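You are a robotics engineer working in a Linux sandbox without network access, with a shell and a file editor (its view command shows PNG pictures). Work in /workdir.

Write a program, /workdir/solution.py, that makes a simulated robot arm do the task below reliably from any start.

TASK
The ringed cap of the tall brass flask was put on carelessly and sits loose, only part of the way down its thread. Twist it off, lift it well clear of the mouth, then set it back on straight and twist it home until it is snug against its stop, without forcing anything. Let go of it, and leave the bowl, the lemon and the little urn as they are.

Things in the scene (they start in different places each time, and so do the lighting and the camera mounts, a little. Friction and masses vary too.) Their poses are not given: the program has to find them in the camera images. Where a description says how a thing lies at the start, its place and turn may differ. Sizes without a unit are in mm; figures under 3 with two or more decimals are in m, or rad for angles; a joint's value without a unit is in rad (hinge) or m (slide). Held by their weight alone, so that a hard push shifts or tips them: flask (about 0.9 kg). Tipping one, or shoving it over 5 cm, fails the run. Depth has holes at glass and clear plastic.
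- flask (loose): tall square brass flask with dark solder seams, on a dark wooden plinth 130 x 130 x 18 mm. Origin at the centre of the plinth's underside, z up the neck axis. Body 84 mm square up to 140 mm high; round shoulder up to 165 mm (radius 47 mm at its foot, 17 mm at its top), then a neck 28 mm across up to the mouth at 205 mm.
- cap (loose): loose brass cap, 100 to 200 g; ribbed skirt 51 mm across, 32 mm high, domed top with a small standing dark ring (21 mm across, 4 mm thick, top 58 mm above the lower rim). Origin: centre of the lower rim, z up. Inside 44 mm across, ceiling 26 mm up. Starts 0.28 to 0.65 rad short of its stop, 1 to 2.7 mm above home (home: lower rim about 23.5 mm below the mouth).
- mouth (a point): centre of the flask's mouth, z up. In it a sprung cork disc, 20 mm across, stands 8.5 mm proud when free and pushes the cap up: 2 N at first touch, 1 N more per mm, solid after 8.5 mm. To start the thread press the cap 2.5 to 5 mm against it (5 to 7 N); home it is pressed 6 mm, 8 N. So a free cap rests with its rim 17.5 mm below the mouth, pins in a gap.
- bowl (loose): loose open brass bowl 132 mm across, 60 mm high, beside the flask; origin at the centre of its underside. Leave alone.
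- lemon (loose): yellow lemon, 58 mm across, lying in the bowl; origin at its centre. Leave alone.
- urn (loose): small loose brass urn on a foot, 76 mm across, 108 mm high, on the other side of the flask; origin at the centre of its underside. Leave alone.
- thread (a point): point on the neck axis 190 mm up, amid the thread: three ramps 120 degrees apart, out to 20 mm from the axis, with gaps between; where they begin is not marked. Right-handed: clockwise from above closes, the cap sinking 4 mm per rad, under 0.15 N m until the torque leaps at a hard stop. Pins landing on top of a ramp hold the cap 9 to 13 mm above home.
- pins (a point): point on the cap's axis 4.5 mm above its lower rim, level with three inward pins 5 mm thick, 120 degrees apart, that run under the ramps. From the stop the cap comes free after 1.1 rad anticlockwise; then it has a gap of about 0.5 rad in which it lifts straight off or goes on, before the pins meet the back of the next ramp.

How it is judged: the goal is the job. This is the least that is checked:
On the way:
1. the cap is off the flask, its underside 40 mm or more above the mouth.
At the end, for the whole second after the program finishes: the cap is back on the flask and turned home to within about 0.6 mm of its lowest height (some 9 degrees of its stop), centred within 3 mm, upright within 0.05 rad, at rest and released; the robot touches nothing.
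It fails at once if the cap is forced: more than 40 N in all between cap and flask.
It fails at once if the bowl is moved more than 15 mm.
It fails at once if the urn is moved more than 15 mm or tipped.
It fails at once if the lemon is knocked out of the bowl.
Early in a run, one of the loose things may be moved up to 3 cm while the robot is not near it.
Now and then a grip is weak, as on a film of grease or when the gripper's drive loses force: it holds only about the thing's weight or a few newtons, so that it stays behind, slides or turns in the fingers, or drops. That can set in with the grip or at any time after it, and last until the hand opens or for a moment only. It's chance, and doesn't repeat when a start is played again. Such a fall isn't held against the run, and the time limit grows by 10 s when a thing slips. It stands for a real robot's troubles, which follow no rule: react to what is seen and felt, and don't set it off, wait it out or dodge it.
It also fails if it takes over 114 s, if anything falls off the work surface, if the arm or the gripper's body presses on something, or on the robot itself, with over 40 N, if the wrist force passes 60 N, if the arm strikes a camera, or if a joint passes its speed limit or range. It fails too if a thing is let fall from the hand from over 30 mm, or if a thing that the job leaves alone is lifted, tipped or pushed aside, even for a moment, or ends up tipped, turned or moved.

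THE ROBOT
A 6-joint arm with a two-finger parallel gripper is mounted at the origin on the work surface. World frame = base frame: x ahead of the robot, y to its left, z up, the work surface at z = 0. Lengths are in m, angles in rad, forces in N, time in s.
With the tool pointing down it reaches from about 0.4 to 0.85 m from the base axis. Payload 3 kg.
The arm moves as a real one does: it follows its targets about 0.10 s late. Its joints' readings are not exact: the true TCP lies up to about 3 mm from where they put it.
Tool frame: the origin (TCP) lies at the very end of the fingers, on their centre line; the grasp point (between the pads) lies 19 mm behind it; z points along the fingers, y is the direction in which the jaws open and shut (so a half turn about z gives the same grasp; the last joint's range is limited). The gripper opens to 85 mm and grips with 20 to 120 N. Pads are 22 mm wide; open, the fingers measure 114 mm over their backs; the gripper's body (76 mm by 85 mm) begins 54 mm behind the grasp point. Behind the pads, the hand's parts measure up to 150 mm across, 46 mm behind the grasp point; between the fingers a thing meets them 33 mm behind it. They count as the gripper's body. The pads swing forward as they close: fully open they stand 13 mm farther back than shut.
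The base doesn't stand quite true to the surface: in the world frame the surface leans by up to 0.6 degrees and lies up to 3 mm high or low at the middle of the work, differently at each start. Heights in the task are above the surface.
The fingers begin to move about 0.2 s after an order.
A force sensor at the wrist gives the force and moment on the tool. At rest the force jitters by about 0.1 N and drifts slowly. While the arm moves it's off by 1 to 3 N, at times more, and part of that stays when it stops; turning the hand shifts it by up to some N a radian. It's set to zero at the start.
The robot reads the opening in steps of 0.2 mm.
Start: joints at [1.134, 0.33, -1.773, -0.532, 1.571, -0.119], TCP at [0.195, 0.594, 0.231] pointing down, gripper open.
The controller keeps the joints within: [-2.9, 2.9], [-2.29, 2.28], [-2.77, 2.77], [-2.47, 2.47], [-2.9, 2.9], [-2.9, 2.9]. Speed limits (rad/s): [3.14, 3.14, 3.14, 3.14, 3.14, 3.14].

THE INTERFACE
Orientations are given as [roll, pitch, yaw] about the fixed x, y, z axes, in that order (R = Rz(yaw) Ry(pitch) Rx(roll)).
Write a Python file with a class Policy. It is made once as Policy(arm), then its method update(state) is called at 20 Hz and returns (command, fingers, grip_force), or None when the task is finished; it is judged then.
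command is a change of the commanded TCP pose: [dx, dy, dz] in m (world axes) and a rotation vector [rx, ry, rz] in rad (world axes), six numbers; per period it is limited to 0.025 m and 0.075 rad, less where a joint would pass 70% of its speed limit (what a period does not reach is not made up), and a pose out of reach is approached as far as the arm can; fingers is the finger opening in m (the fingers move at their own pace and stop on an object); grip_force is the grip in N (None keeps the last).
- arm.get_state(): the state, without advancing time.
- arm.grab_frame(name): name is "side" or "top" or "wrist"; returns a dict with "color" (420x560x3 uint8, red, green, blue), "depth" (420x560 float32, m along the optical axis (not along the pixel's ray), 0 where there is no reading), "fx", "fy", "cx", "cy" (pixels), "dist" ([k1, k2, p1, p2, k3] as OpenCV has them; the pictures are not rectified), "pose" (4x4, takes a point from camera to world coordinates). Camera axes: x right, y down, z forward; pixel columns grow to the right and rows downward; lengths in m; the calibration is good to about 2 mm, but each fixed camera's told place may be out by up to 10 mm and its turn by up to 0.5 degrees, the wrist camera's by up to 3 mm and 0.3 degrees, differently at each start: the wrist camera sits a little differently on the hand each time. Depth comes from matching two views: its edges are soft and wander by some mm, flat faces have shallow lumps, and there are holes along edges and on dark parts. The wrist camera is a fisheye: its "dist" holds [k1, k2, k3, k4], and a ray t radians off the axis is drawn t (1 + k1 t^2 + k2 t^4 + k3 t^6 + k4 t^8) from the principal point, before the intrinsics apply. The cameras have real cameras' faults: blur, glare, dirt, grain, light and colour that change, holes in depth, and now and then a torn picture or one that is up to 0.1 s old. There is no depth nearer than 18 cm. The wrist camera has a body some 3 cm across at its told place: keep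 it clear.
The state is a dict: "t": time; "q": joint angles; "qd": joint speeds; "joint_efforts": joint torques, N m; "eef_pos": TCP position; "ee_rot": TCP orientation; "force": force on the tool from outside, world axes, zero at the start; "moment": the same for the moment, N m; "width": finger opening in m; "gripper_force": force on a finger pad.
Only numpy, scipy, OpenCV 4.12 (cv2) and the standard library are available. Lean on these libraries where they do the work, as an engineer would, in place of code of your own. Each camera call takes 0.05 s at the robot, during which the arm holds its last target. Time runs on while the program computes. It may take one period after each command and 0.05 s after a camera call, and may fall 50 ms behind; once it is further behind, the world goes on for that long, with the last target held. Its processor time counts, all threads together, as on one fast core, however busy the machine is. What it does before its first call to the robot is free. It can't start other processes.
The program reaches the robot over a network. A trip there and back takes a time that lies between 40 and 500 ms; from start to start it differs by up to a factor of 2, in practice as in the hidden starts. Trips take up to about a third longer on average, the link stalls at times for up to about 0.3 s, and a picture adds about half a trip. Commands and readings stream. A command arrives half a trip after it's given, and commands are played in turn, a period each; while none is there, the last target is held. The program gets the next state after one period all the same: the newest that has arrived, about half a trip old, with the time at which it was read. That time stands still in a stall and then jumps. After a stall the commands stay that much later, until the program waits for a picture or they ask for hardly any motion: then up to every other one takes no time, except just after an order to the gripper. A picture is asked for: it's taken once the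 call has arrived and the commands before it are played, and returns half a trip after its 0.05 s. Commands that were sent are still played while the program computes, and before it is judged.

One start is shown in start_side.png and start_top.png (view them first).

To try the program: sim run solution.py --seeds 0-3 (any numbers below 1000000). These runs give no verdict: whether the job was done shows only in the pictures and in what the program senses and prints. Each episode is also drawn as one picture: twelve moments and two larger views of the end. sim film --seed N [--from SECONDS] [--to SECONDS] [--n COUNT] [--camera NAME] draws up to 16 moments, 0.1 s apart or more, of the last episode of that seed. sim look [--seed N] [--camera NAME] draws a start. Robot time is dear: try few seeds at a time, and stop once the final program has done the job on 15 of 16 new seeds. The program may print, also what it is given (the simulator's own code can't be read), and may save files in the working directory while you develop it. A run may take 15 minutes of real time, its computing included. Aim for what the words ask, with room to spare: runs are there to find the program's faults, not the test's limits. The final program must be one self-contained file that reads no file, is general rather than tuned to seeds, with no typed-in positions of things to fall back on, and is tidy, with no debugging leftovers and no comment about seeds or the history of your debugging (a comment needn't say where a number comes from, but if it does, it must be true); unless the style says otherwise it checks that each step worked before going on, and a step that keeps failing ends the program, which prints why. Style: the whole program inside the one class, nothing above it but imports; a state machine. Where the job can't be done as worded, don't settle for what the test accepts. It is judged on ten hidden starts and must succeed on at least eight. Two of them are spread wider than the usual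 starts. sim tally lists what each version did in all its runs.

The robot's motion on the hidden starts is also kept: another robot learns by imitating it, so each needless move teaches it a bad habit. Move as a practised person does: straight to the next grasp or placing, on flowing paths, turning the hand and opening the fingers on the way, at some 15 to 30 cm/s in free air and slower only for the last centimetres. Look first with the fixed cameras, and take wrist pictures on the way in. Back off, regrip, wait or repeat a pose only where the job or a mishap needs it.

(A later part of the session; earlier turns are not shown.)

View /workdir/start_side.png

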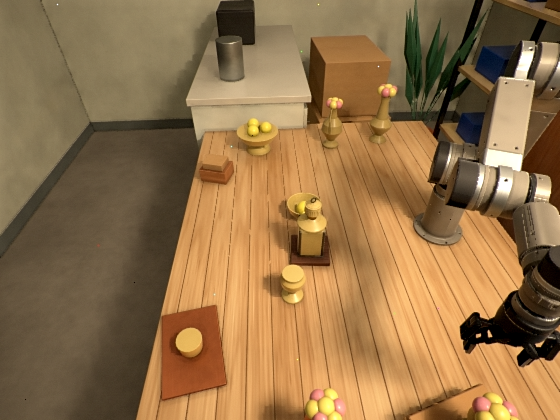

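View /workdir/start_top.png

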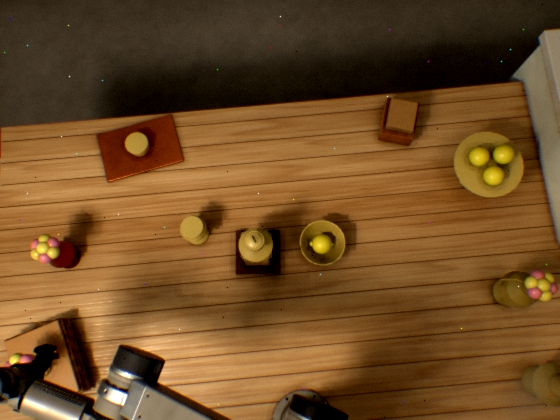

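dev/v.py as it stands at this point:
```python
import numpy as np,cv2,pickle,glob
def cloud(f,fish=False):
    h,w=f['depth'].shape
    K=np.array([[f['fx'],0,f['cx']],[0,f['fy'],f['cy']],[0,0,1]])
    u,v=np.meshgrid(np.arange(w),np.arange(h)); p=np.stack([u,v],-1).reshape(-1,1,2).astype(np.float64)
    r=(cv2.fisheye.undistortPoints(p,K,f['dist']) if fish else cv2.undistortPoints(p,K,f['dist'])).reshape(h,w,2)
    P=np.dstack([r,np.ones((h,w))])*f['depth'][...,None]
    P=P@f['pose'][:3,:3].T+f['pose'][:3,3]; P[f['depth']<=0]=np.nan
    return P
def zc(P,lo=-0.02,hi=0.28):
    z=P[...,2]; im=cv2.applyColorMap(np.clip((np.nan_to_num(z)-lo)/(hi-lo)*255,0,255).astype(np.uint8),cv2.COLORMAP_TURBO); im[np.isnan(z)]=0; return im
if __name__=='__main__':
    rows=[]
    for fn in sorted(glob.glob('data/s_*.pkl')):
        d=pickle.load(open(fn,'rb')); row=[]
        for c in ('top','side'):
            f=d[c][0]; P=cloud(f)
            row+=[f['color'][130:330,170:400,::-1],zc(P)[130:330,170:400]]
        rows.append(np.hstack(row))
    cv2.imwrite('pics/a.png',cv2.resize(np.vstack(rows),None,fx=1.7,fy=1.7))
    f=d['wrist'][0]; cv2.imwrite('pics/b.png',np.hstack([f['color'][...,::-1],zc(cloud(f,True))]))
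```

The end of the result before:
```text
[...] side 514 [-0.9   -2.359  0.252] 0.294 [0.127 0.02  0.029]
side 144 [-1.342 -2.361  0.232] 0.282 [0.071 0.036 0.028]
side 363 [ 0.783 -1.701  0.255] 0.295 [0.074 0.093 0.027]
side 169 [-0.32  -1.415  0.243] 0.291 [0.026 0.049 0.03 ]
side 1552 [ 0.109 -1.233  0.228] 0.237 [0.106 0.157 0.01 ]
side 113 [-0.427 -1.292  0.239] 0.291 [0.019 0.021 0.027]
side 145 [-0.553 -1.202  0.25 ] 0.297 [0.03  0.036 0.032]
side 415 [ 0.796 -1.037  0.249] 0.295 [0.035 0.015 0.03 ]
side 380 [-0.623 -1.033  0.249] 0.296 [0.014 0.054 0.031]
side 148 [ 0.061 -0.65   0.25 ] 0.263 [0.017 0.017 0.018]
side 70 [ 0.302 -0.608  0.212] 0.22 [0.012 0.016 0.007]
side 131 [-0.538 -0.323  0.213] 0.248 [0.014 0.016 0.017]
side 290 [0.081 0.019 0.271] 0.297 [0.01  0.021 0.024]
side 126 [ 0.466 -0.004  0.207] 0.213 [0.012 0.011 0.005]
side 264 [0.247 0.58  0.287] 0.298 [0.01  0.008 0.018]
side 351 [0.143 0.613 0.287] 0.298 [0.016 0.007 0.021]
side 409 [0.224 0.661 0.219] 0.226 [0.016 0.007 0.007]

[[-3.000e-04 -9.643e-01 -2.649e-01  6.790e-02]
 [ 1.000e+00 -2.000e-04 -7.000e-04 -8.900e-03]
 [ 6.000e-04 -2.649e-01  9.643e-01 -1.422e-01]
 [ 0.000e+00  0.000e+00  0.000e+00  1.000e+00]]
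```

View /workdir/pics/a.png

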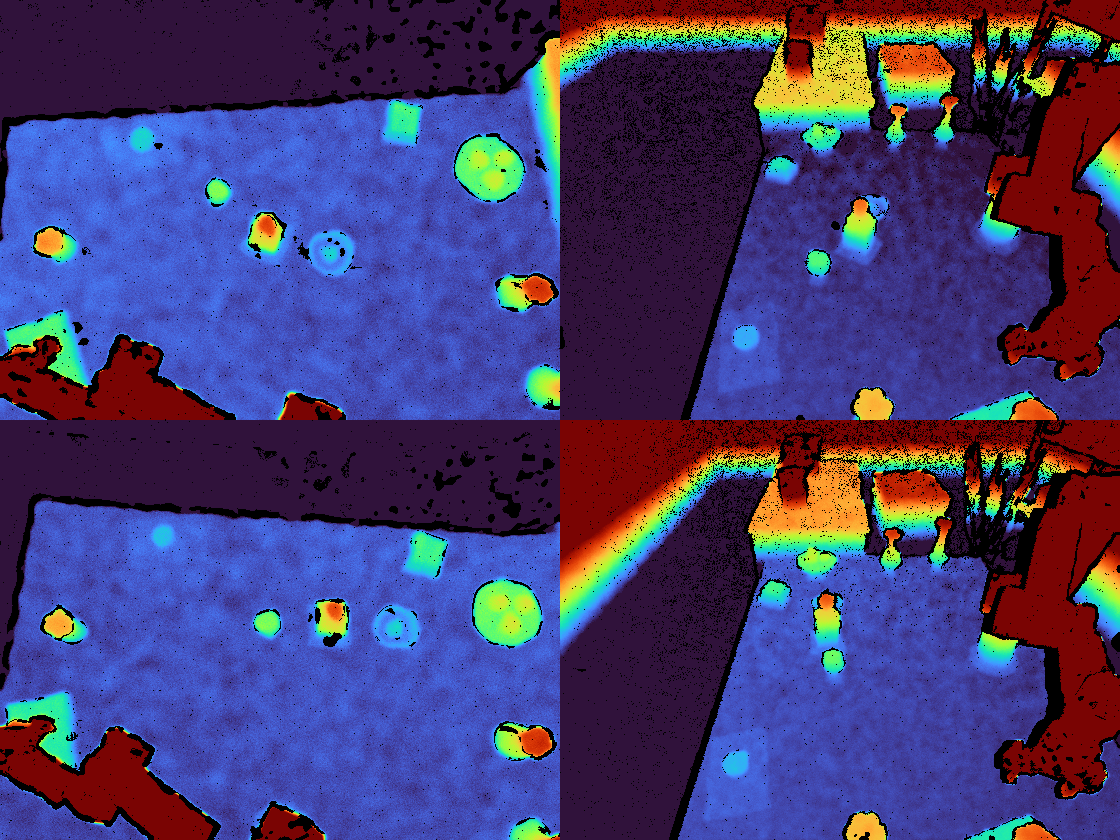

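```bash
cd /workdir; cat > dev/cap2.py <<'E'
import numpy as np, pickle, time, cv2
from scipy.spatial.transform import Rotation as R
def cloud(f,fish=False):
    h,w=f['depth'].shape
    K=np.array([[f['fx'],0,f['cx']],[0,f['fy'],f['cy']],[0,0,1]])
    u,v=np.meshgrid(np.arange(w),np.arange(h)); p=np.stack([u,v],-1).reshape(-1,1,2).astype(np.float64)
    r=(cv2.fisheye.undistortPoints(p,K,f['dist']) if fish else cv2.undistortPoints(p,K,f['dist'])).reshape(h,w,2)
    P=np.dstack([r,np.ones((h,w))])*f['depth'][...,None]
    P=P@f['pose'][:3,:3].T+f['pose'][:3,3]; P[f['depth']<=0]=np.nan
    return P
class Policy:
    def __init__(s, arm):
        s.arm=arm; s.g=s.run(); s.w=0.085; s.log=[]; s.fr=[]
    def update(s, st):
        s.st=st; s.log.append(st)
        try: return next(s.g)
        except StopIteration:
            pickle.dump((s.log,s.fr),open('/workdir/data/w_%d.pkl'%int(time.time()*1000),'wb')); return None
    def go(s,p,yaw,T):
        p0,y0=s.p.copy(),s.y; n=int(T*20)
        for i in range(1,n+1):
            a=i/n; a=a*a*(3-2*a); q=p0+(p-p0)*a; y=y0+(yaw-y0)*a
            c=np.r_[q-s.p,0,0,y-s.y]; s.p,s.y=q,y
            yield c,s.w,None
    def snap(s,n=6):
        for i in range(n): yield np.zeros(6),s.w,None
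        f=s.arm.grab_frame('wrist'); f['st']=s.arm.get_state(); f['cmd']=(s.p.copy(),s.y); s.fr.append(f)
    def run(s):
        s.p=s.st['eef_pos'].copy(); s.y=s.st['ee_rot'][2]
        f=s.arm.grab_frame('top'); s.fr.append(f); P=cloud(f).reshape(-1,3); s.fr.append(s.arm.grab_frame('side'))
        P=P[(P[:,2]>0.195)&(P[:,2]<0.26)&(P[:,0]>0.35)&(abs(P[:,1])<0.4)]
        c=np.median(P,0)[:2]; az=np.arctan2(c[1],c[0])
        yield from s.go(np.r_[c,0.34],az,3); yield from s.snap(0); yield from s.snap()
        yield from s.go(np.r_[c,0.30],az,.6); yield from s.snap()
        yield from s.go(np.r_[c,0.27],az,.6); yield from s.snap()
        for d in (1.5,0,-1.5):
            yield from s.go(np.r_[c,0.27],az+d,1.7)
            if d: yield from s.snap()
        s.w=0.051
        yield from s.snap(20)
        s.w=0.0
        yield from s.snap(20)
E
sim run dev/cap2.py --seeds 4-7; cat > dev/v3.py <<'E'
from v import *
import sys
for k,fn in enumerate(sorted(glob.glob('data/w_*.pkl'))):
    log,fr=pickle.load(open(fn,'rb'))
    ims=[f['color'][...,::-1] for f in fr[3:]]+[zc(cloud(fr[3],True),0.12,0.25),zc(cloud(fr[4],True),0.12,.25)]
    cv2.imwrite('pics/w%d.png'%k,np.vstack([np.hstack(ims[i:i+3]) for i in (0,3,6)]))
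E
python3 dev/v3.py
```

View /workdir/pics/w0.png

View /workdir/pics/w1.png

```text
seed 4: ran (19.94 s, 0.89 s of it while the program computed)
  peaks (forces smoothed over 0.04 s; joint_speed as a share of its limit): {'wrist_N': 2.54, 'joint_speed': 0.42}
seed 5: ran (20.8 s, 0.78 s of it while the program computed)
  peaks (forces smoothed over 0.04 s; joint_speed as a share of its limit): {'wrist_N': 0.95, 'joint_speed': 0.42}
seed 6: ran (20.04 s, 0.88 s of it while the program computed)
  peaks (forces smoothed over 0.04 s; joint_speed as a share of its limit): {'wrist_N': 1.4, 'joint_speed': 0.42}
seed 7: ran (19.61 s, 0.94 s of it while the program computed)
  peaks (forces smoothed over 0.04 s; joint_speed as a share of its limit): {'wrist_N': 1.42, 'joint_speed': 0.42}
seed 4 drawn, picture: /workdir/pics/film_8_4.png
seed 5 drawn, picture: /workdir/pics/film_8_5.png
seed 6 drawn, picture: /workdir/pics/film_8_6.png
seed 7 drawn, picture: /workdir/pics/film_8_7.png
4 run
```

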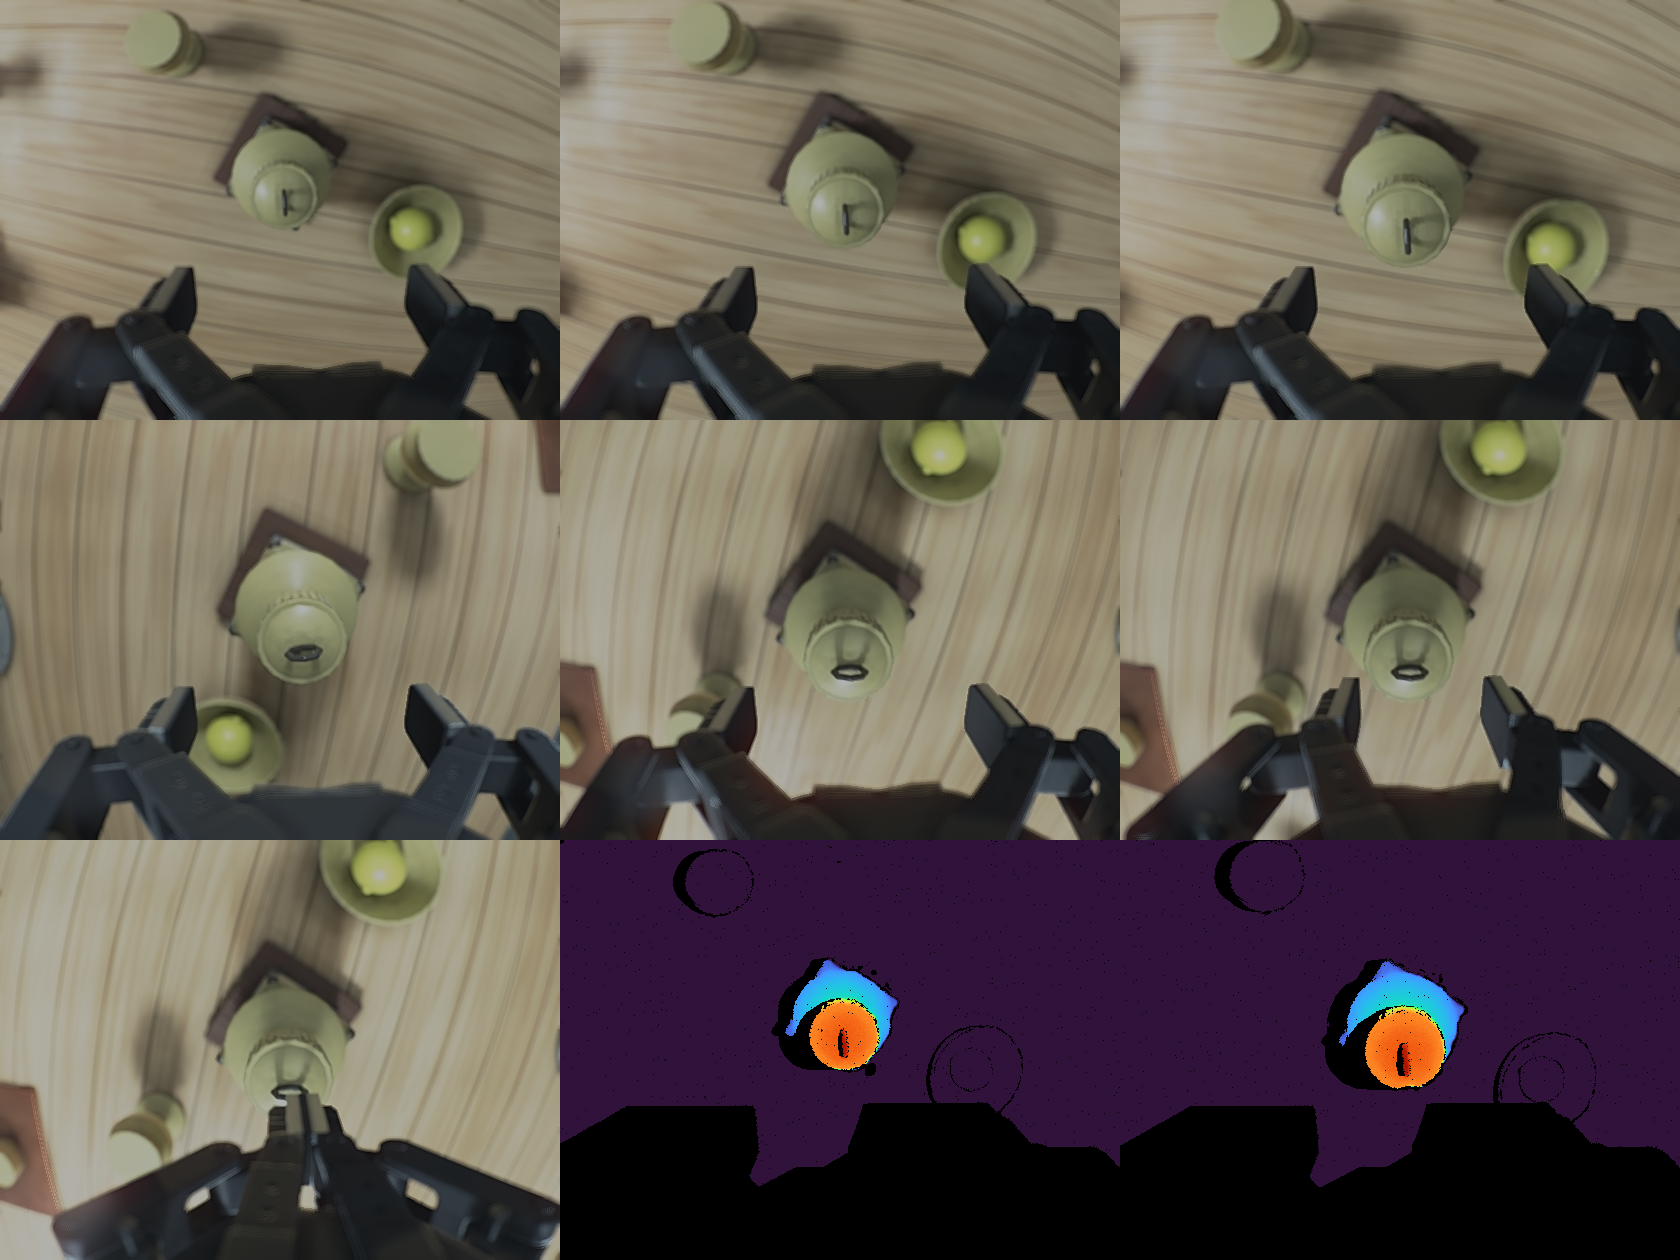

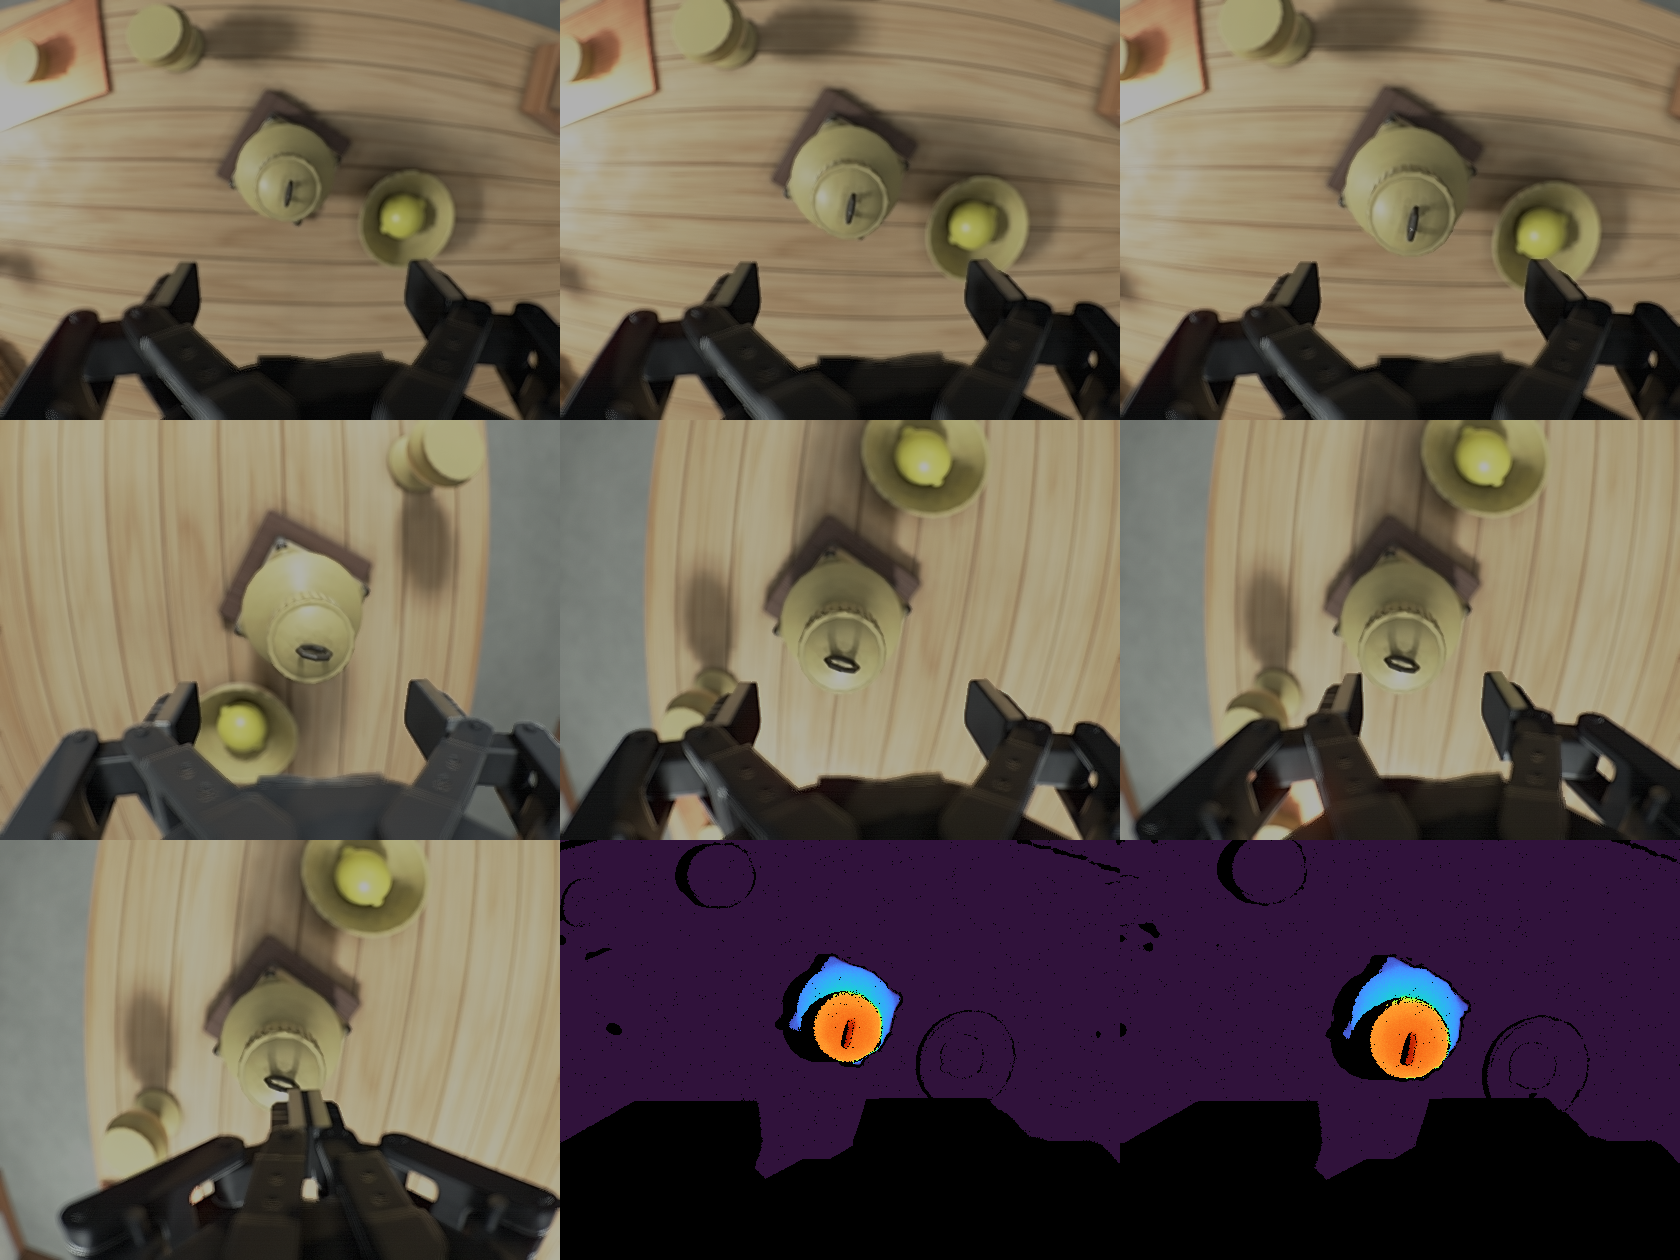

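```bash
cd /workdir; cat > dev/v4.py <<'E'
from v import *
from scipy.spatial.transform import Rotation as R
rows=[];rows2=[]
for k,fn in enumerate(sorted(glob.glob('data/w_*.pkl'))):
    log,fr=pickle.load(open(fn,'rb'))
    row=[]
    for i in (4,5):
        f=fr[i];P=cloud(f,True)
        row+=[f['color'][150:290,220:360,::-1],zc(P,0.18,0.245)[150:290,220:360]]
    rows.append(np.hstack(row))
    f=fr[4]; d=(f['depth']>0)[...,None]*np.array([0,0,60])
    im=np.clip(f['color'][...,::-1].astype(int)+d,0,255).astype(np.uint8)
    rows2.append(im[245:345,110:490])
    for f in fr[2:8]:
        P=cloud(f,True); m=(P[...,2]>0.2)&(P[...,2]<0.25)
        m=cv2.morphologyEx(m.astype(np.uint8),cv2.MORPH_CLOSE,np.ones((3,3)))
        Q=P[(m>0)&~np.isnan(P[...,2])]
        st=f['st'];T=np.eye(4);T[:3,:3]=R.from_euler('xyz',st['ee_rot']).as_matrix();T[:3,3]=st['eef_pos']
        print(len(Q),(np.median(Q,0)*1e3).round(1) if len(Q) else 0,((st['eef_pos']-f['cmd'][0])*1e3).round(2),(st['ee_rot'][2]-f['cmd'][1]).round(4),st['force'].round(2),st['moment'].round(3),(np.linalg.inv(T)@f['pose'])[:3,3].round(4))
    print([f['st']['width'] for f in fr[7:]])
cv2.imwrite('pics/a.png',cv2.resize(np.vstack(rows),None,fx=2.5,fy=2.5,interpolation=cv2.INTER_NEAREST))
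cv2.imwrite('pics/b.png',cv2.resize(np.vstack(rows2),None,fx=3.5,fy=3.5,interpolation=cv2.INTER_NEAREST))
E
python3 dev/v4.py
```

View /workdir/pics/a.png

View /workdir/pics/b.png

```text
3499 [476.3 108.8 220. ] [-0.07  0.15  0.55] -0.0007 [-0.26 -0.37  0.34] [ 0.004 -0.    -0.005] [ 0.067  -0.0108 -0.142 ]
3485 [476.4 108.6 220. ] [0.07 0.18 0.59] -0.0001 [-0.16 -0.28  0.22] [-0.009 -0.004 -0.004] [ 0.0679 -0.0089 -0.1422]
4654 [477.2 108.5 219.7] [0.11 0.15 0.65] -0.0001 [-0.09 -0.51  0.21] [-0.015 -0.006 -0.004] [ 0.068  -0.0089 -0.1424]
5951 [478.1 108.5 219.7] [0.08 0.18 0.54] -0.0001 [ 0.07 -0.79 -0.2 ] [-0.036  0.008  0.   ] [ 0.0679 -0.0089 -0.1422]
6093 [471.1 111.9 219.9] [0.08 0.17 0.52] -0.0 [-0.21  0.07  0.17] [ 0.004  0.009 -0.008] [ 0.0679 -0.0089 -0.1422]
5913 [474.6 102.3 219.7] [0.1  0.16 0.57] 0.0001 [-0.42 -0.76 -0.13] [-0.011  0.017 -0.015] [ 0.0679 -0.0089 -0.1421]
[0.085064, 0.05096, 0.0]
3356 [705.3  45.8 216.9] [-0.48  0.13  1.49] 0.0002 [ 0.23  1.14 -0.16] [ 0.036 -0.023 -0.012] [ 0.0656 -0.0108 -0.1429]
3412 [705.5  45.5 216.8] [0.18 0.05 0.57] -0.0003 [ 0.24  0.99 -0.07] [ 0.025 -0.02  -0.021] [ 0.0679 -0.0089 -0.1422]
4494 [706.2  45.3 216.5] [0.22 0.07 0.58] -0.0003 [0.34 0.56 0.11] [ 0.012 -0.02  -0.008] [ 0.0679 -0.0089 -0.1422]
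5711 [706.8  44.9 216.6] [0.19 0.07 0.54] -0.0003 [0.26 1.1  0.09] [ 0.031 -0.006 -0.012] [ 0.0679 -0.0089 -0.1422]
5794 [700.9  50.6 216.6] [0.21 0.06 0.57] -0.0008 [0.1  0.07 0.09] [-0.    -0.011  0.003] [ 0.0679 -0.0088 -0.1422]
5756 [700.9  39.5 216.4] [0.22 0.07 0.61] -0.0001 [ 1.06  0.55 -0.06] [ 0.018 -0.029 -0.007] [ 0.0679 -0.0089 -0.1421]
[0.085064, 0.05096, 0.0]
3497 [ 460.6 -106.7  221.9] [0.01 0.27 0.7 ] 0.0001 [ 0.12 -1.   -0.08] [-0.042 -0.013  0.021] [ 0.0661 -0.0114 -0.1422]
3518 [ 460.8 -106.8  222. ] [0.17 0.21 0.56] -0.0 [ 0.02 -0.9   0.13] [-0.031 -0.016  0.024] [ 0.0679 -0.0089 -0.1422]
4731 [ 461.1 -107.6  222. ] [0.21 0.18 0.62] -0.0001 [ 0.06 -1.05  0.38] [-0.036  0.007  0.038] [ 0.0679 -0.0089 -0.1423]
5903 [ 462.  -108.6  221.7] [0.19 0.18 0.53] -0.0001 [ 0.1  -0.74  0.27] [-0.032  0.001  0.018] [ 0.0679 -0.0089 -0.1422]
6068 [ 459.  -100.   221.8] [0.18 0.19 0.51] -0.0009 [-0.31 -0.14  0.12] [-0.018  0.006 -0.013] [ 0.0679 -0.0088 -0.1422]
6055 [ 454.4 -109.8  221.7] [0.2  0.18 0.55] 0.0002 [-0.48 -1.32  0.15] [-0.035  0.02   0.044] [ 0.0679 -0.009  -0.1422]
[0.085064, 0.05096, 0.0]
3400 [528.1 154.8 216.3] [0.07 0.14 0.51] -0.0004 [ 0.98 -0.32 -0.39] [-0.022 -0.068 -0.011] [ 0.067  -0.0106 -0.1418]
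3369 [528.  154.8 216.3] [0.15 0.15 0.53] -0.0002 [ 0.93 -0.36 -0.21] [-0.028 -0.065 -0.008] [ 0.0679 -0.0089 -0.1422]
4513 [528.5 154.6 216. ] [0.18 0.15 0.54] -0.0002 [ 0.58 -0.16 -0.06] [-0.01  -0.039 -0.021] [ 0.0679 -0.0089 -0.1423]
5777 [529.  154.4 216.1] [0.16 0.15 0.51] -0.0002 [ 0.65 -0.27 -0.02] [-0.016 -0.045 -0.005] [ 0.0679 -0.0089 -0.1422]
5810 [520.7 160.4 216.1] [0.18 0.14 0.51] -0.0002 [ 0.06 -0.1   0.19] [-0.012 -0.014  0.002] [ 0.0679 -0.0089 -0.1422]
5731 [522.7 146.2 215.9] [0.18 0.14 0.52] 0.0 [ 0.65 -0.83  0.05] [-0.046 -0.04  -0.028] [ 0.0679 -0.0089 -0.1422]
[0.085064, 0.05096, 0.0]
```

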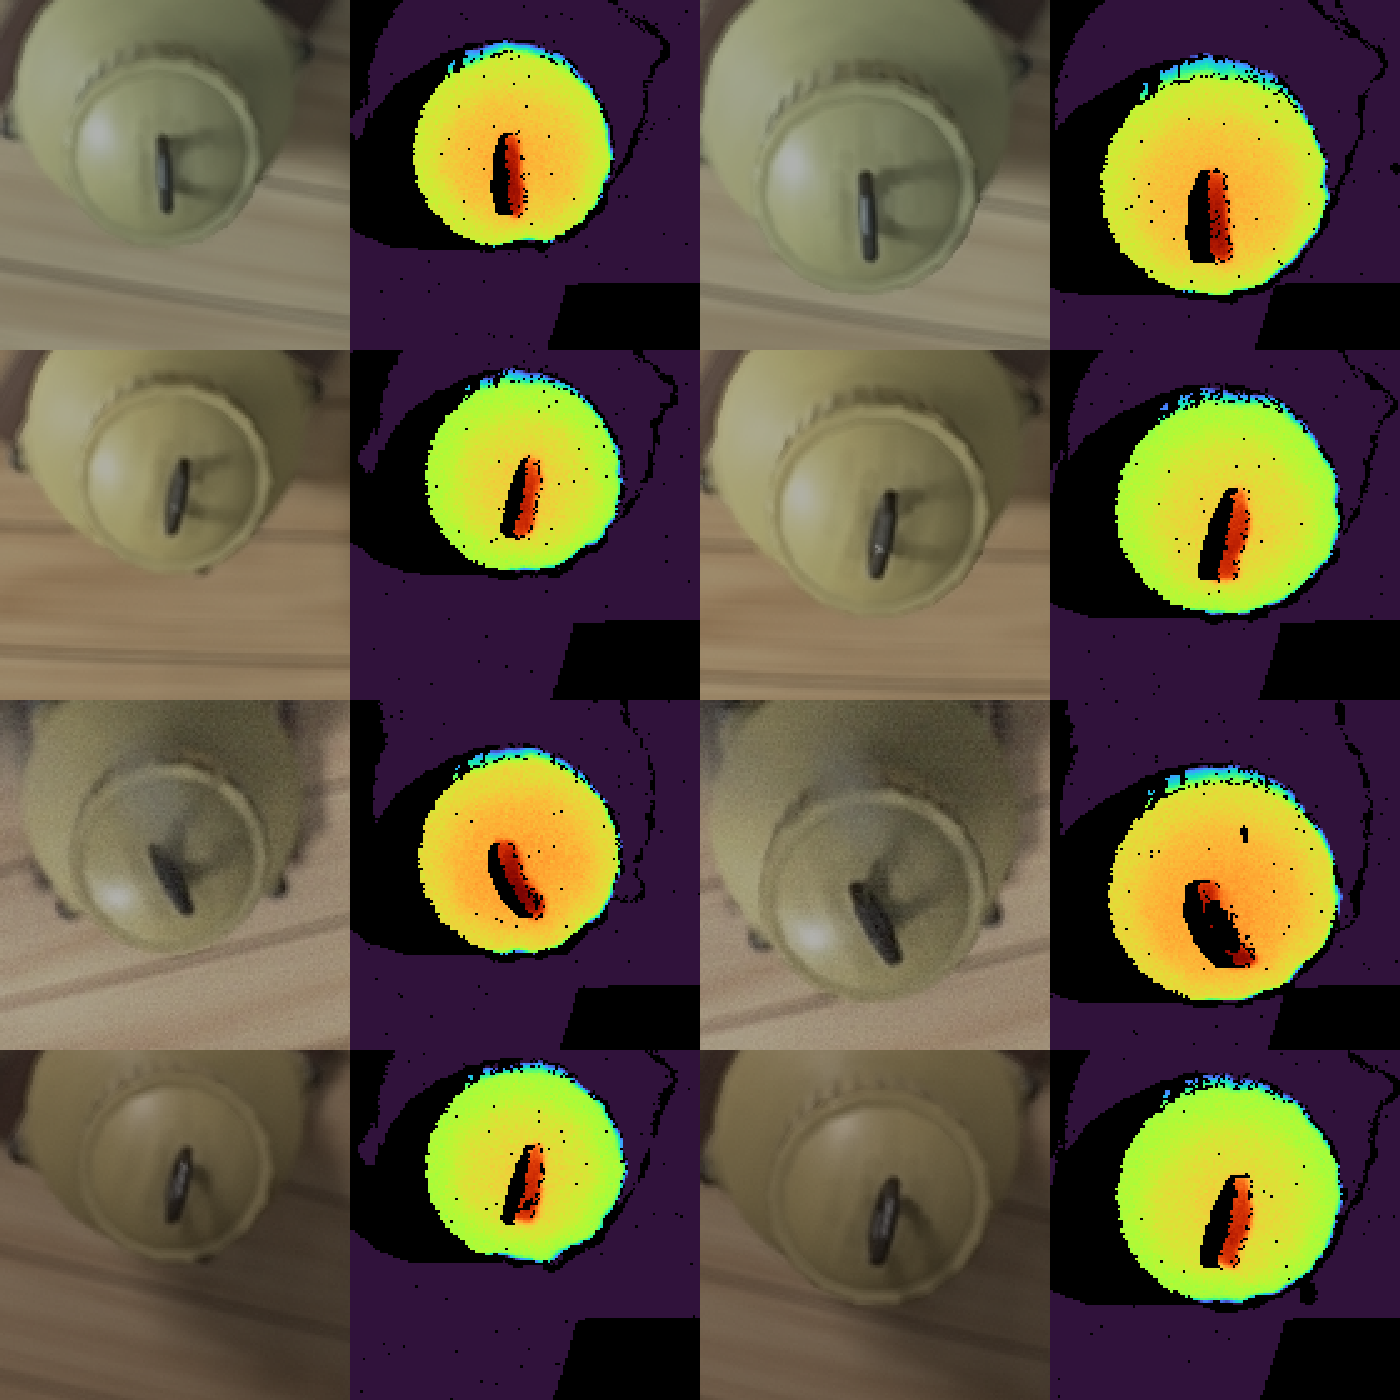

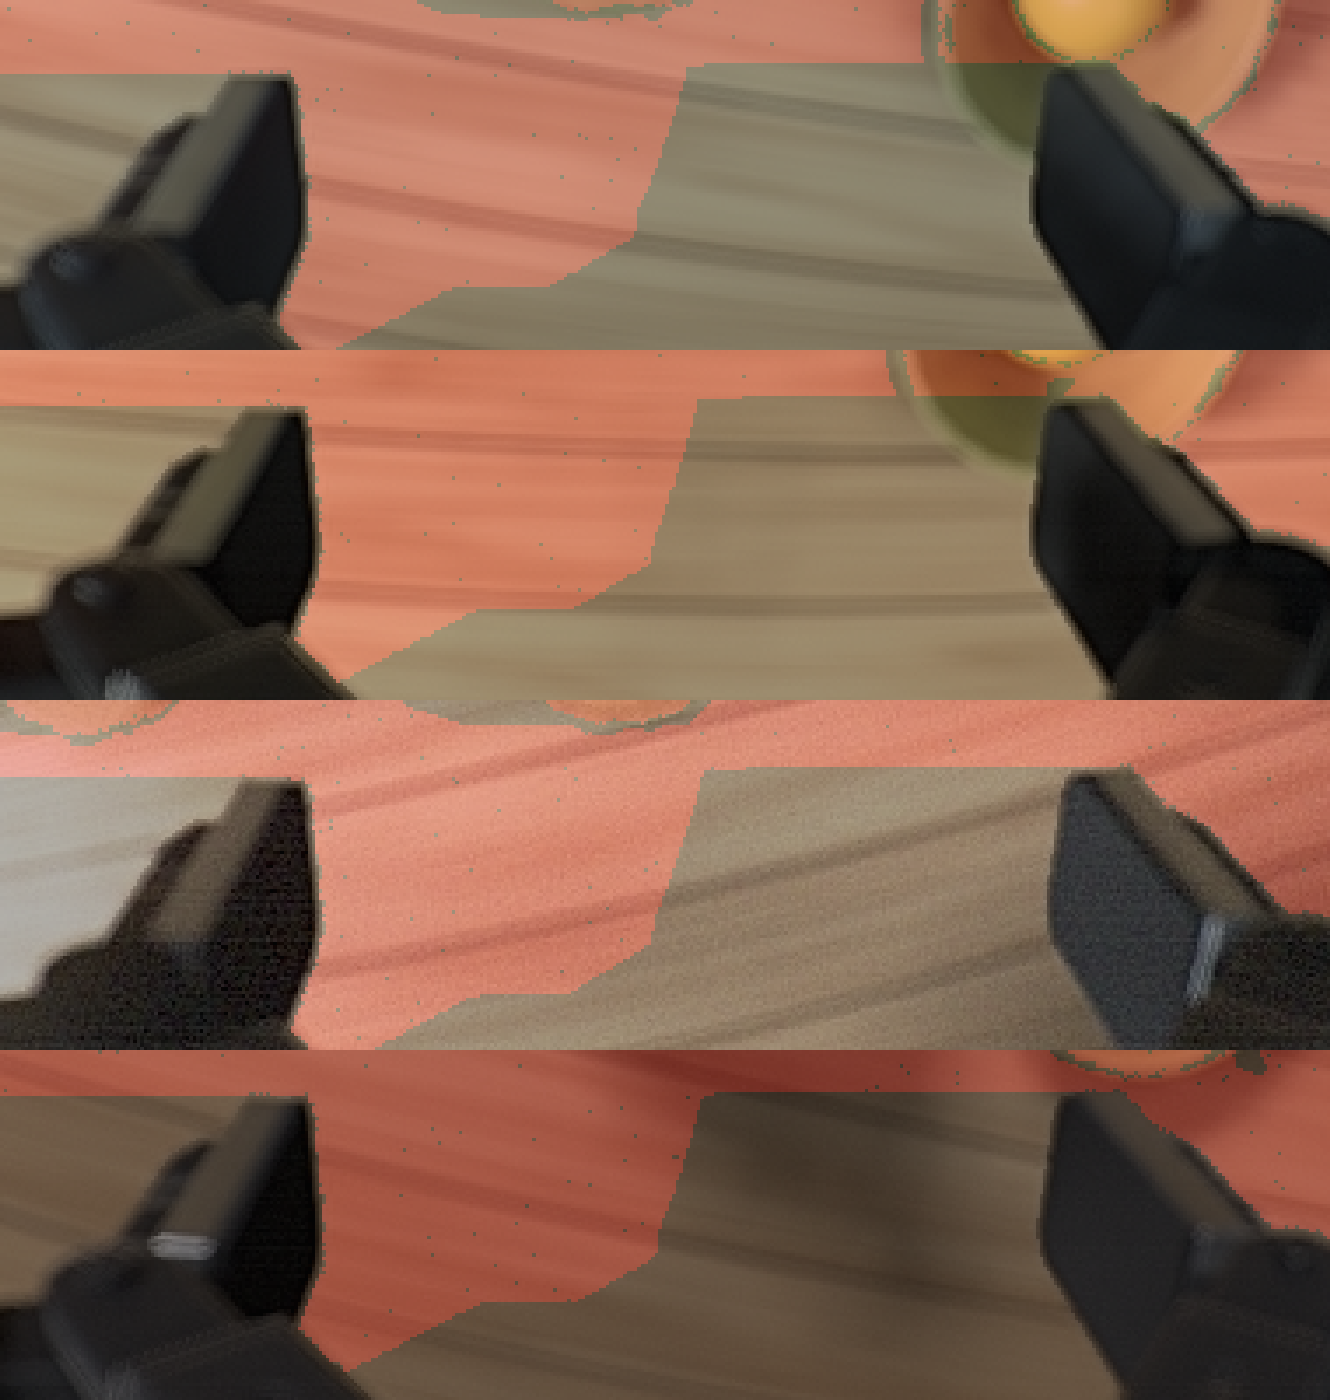

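```bash
cd /workdir; cat > dev/v5.py <<'E'
from v import *
from scipy.spatial.transform import Rotation as R
from scipy.optimize import least_squares
from scipy import ndimage as ndi
np.set_printoptions(suppress=True,linewidth=160)
def Kof(f): return np.array([[f['fx'],0,f['cx']],[0,f['fy'],f['cy']],[0,0,1]])
def rays(f,px):
    r=cv2.fisheye.undistortPoints(np.asarray(px,float).reshape(-1,1,2),Kof(f),f['dist']).reshape(-1,2)
    return np.c_[r,np.ones(len(r))]
def capfit(f):
    P=cloud(f,True); z=P[...,2]
    m=(z>0.2)&(z<0.25); zt=np.median(z[m])
    m=(z>zt-0.008)&(z<0.26)
    m=ndi.binary_fill_holes(ndi.binary_closing(m)); m=ndi.binary_opening(m,iterations=2)
    cs,_=cv2.findContours(m.astype(np.uint8),cv2.RETR_EXTERNAL,cv2.CHAIN_APPROX_NONE); c=max(cs,key=len)[:,0]
    Q=P[m&~np.isnan(z)]; c0=np.median(Q,0); r=np.linalg.norm(Q[:,:2]-c0[:2],axis=1)
    ze=np.median(Q[(r>0.019)&(r<0.023),2])
    d=rays(f,c)@f['pose'][:3,:3].T; o=f['pose'][:3,3]; E=o+d*((ze-o[2])/d[:,2:])
    s=least_squares(lambda p:np.linalg.norm(E[:,:2]-p[:2],axis=1)-p[2],np.r_[c0[:2],.025],loss='soft_l1',f_scale=.0004)
    r=np.linalg.norm(Q[:,:2]-s.x[:2],axis=1)
    prof=[np.median(Q[(r>a)&(r<a+.003),2]) for a in np.arange(0.003,.026,.003)]
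    return np.r_[s.x[:2],ze],s.x[2],np.std(s.fun),np.array(prof)
def Tof(st):
    T=np.eye(4);T[:3,:3]=R.from_euler('xyz',st['ee_rot']).as_matrix();T[:3,3]=st['eef_pos'];return T
if __name__=='__main__':
  for k,fn in enumerate(sorted(glob.glob('data/w_*.pkl'))):
    log,fr=pickle.load(open(fn,'rb')); C=[]
    for f in fr[2:9]:
        c,r,sd,prof=capfit(f); C.append(c); print((c*1e3).round(2),round(r*1e3,2),round(sd*1e3,2),((prof-c[2])*1e3).round(1))
    A=np.vstack([np.c_[np.eye(2),Tof(fr[i]['st'])[:2,:2]] for i in (5,6,7)]); b=np.concatenate([C[i-2][:2] for i in (5,6,7)])
    x=np.linalg.lstsq(A,b,rcond=None)[0]; print('true',x[:2]*1e3,'cam correction (tool)',-x[2:]*1e3,'res',((A@x-b)*1e3).round(2))
    # finger features
    for f in fr[3:8]:
        v=f['depth']>0; v=ndi.binary_closing(v)
        topL=np.median([250+np.argmin(v[250:,u]) for u in range(180,190)]); topR=np.median([250+np.argmin(v[250:,u]) for u in range(416,426)])
        g=cv2.GaussianBlur(f['color'].astype(np.float32).mean(2),(0,0),.7); gx=np.gradient(g,axis=1)
        rr=slice(int(topL)+8,int(topL)+30); a=gx[rr,180:215].mean(0); rr=slice(int(topR)+8,int(topR)+30); b=-gx[rr,390:425].mean(0)
        cen=lambda a:(np.arange(len(a))*np.maximum(a-a.max()*.4,0)).sum()/np.maximum(a-a.max()*.4,0).sum()
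        uL,uR=180+cen(a),390+cen(b)
        Tc=np.linalg.inv(Tof(f['st']))@f['pose']
        d=rays(f,[[uL,topL+19],[uR,topR+19],[uL-2,topL-.5],[uR+2,topR-.5]])@Tc[:3,:3].T; o=Tc[:3,3]
        E=o+d*((-0.013-o[2])/d[:,2:])
        print('  ',topL,topR,round(uL,2),round(uR,2),'x %.2f y %.2f w %.2f'%(E[2:,0].mean()*1e3,E[:2,1].mean()*1e3,(E[1,1]-E[0,1])*1e3))
E
python3 dev/v5.py
```

```text
[473.8  108.57 218.08] 24.83 0.4 [ 7.4  5.5  4.6  3.9  2.9  1.  -0.5 -1.9]
[474.01 108.45 217.98] 24.82 0.38 [ 6.6  5.7  4.7  4.1  3.   1.1 -0.5 -1.9]
[474.1  108.16 217.82] 24.98 0.6 [ 7.7  6.   5.   4.2  3.   1.  -0.4 -1.5]
[474.19 108.17 217.83] 24.93 0.43 [11.7  5.9  5.   4.2  3.1  1.1 -0.4 -1.5]
[471.69 109.09 217.96] 24.82 0.5 [ 8.5  6.1  4.9  4.1  2.9  0.9 -0.5 -1.6]
[473.6  105.63 217.67] 25.06 0.68 [ 8.6  6.3  5.1  4.4  3.1  1.  -0.3 -1.1]
[473.66 105.91 217.63] 25.16 0.73 [ 8.5  6.6  5.2  4.5  3.2  1.1 -0.2 -1. ]
true [472.50882517 107.27346106] cam correction (tool) [-1.87410584  0.55452426] res [ 0.03  0.04  0.   -0.04 -0.04 -0.01]
   266.0 263.0 194.83 406.32 x 9.98 y 0.04 w 85.96
   266.0 262.0 194.96 406.05 x 10.20 y -0.03 w 85.85
   266.0 263.0 195.06 405.3 x 9.99 y -0.13 w 85.42
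   265.5 262.0 194.97 406.66 x 10.29 y 0.13 w 86.00
   266.0 263.0 195.04 406.35 x 9.99 y 0.09 w 85.88
[703.52  45.92 214.77] 24.69 0.5 [ 7.9  5.8  4.8  4.1  3.   1.  -0.5 -1.7]
[703.57  45.72 214.75] 24.84 0.43 [ 7.4  6.   5.   4.1  2.9  1.1 -0.5 -1.7]
[703.78  45.55 214.52] 24.7 0.45 [ 9.1  6.2  5.   4.1  3.   1.  -0.4 -1.6]
[703.77  45.25 214.5 ] 24.68 0.45 [13.4  6.   5.   4.2  3.   1.  -0.4 -1.7]
[701.23  47.72 214.52] 24.95 0.49 [ 8.5  6.1  5.   4.   3.   1.  -0.4 -1.6]
[700.99  42.5  214.43] 25.06 0.4 [ 8.3  6.1  4.9  4.3  3.   1.  -0.3 -1.4]
[700.88  42.92 214.34] 25.26 0.36 [ 8.7  6.4  5.2  4.4  3.1  1.1 -0.3 -1.2]
true [700.98082417  45.17761713] cam correction (tool) [-2.66323633 -0.21767662] res [-0.12 -0.13 -0.    0.12  0.12  0.01]
   261.0 258.0 198.11 406.41 x 12.14 y 0.65 w 84.14
   261.0 258.0 198.26 405.96 x 12.16 y 0.61 w 83.90
   261.0 258.0 198.42 405.93 x 12.18 y 0.63 w 83.80
   261.0 258.0 198.17 406.25 x 12.17 y 0.66 w 84.03
   261.0 258.0 198.14 406.29 x 12.18 y 0.66 w 84.04
[ 458.65 -105.44  220.12] 24.54 0.55 [10.4  5.7  4.6  3.9  2.8  0.8 -0.6 -1.9]
[ 458.45 -105.64  220.21] 24.7 0.49 [10.   5.7  4.7  4.   2.7  0.8 -0.5 -1.9]
[ 458.23 -106.1   220.2 ] 24.94 0.43 [ 7.6  5.6  4.7  4.   2.9  1.  -0.4 -1.7]
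[ 458.18 -106.41  220.15] 25.0 0.4 [ 6.3  5.7  4.6  4.   2.9  0.9 -0.4 -1.3]
[ 458.19 -103.35  220.29] 24.86 0.38 [ 6.2  5.8  4.6  3.9  2.7  0.8 -0.5 -1.6]
[ 455.3  -106.39  219.97] 25.09 0.52 [ 8.5  6.   5.   4.1  2.9  1.  -0.3 -1.1]
[ 455.29 -106.15  220.07] 25.16 0.67 [ 8.2  6.1  4.7  4.1  2.9  1.1 -0.3 -1. ]
true [ 456.64251028 -104.81525732] cam correction (tool) [-1.83977812 -1.0943145 ] res [-0.01  0.1   0.05 -0.04 -0.04 -0.05]
   267.0 264.0 198.31 411.37 x 9.51 y 1.93 w 86.91
   267.0 264.0 198.37 411.31 x 9.51 y 1.94 w 86.96
   267.0 264.0 198.52 411.41 x 9.52 y 1.97 w 86.85
   267.0 264.0 198.55 411.35 x 9.50 y 1.97 w 86.82
   267.0 264.0 198.88 411.49 x 9.53 y 2.07 w 86.71
[526.1  154.44 214.41] 24.65 0.58 [ 7.5  5.9  4.8  3.9  2.8  0.9 -0.7 -2. ]
[525.88 154.45 214.42] 24.56 0.52 [ 9.9  5.9  4.8  3.9  2.7  0.9 -0.7 -2. ]
[526.01 153.91 214.19] 24.76 0.52 [ 8.1  5.9  4.8  4.   2.8  0.9 -0.5 -1.6]
[526.26 153.71 214.26] 24.73 0.42 [13.   5.6  4.6  3.9  2.7  0.9 -0.5 -1.6]
[521.7  157.81 214.04] 24.86 0.42 [ 8.5  6.1  5.1  4.3  3.   1.  -0.5 -1.6]
[521.96 149.13 213.91] 25.03 0.47 [ 9.   6.   5.   4.2  3.   1.1 -0.3 -1.4]
[521.71 149.41 213.86] 25.24 0.5 [ 9.   6.1  5.   4.3  3.1  1.1 -0.2 -1. ]
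true [521.61518902 153.48629094] cam correction (tool) [-4.31726655 -1.06962114] res [-0.2  -0.06  0.07  0.13  0.13 -0.06]
   258.0 257.0 198.94 409.14 x 13.00 y 1.49 w 84.83
   258.0 257.0 199.11 408.99 x 13.01 y 1.50 w 84.79
   258.0 252.5 199.19 409.79 x 13.98 y 1.54 w 84.72
   258.0 257.0 199.59 409.18 x 13.01 y 1.62 w 84.57
   258.0 257.0 199.1 409.08 x 13.00 y 1.50 w 84.73
```

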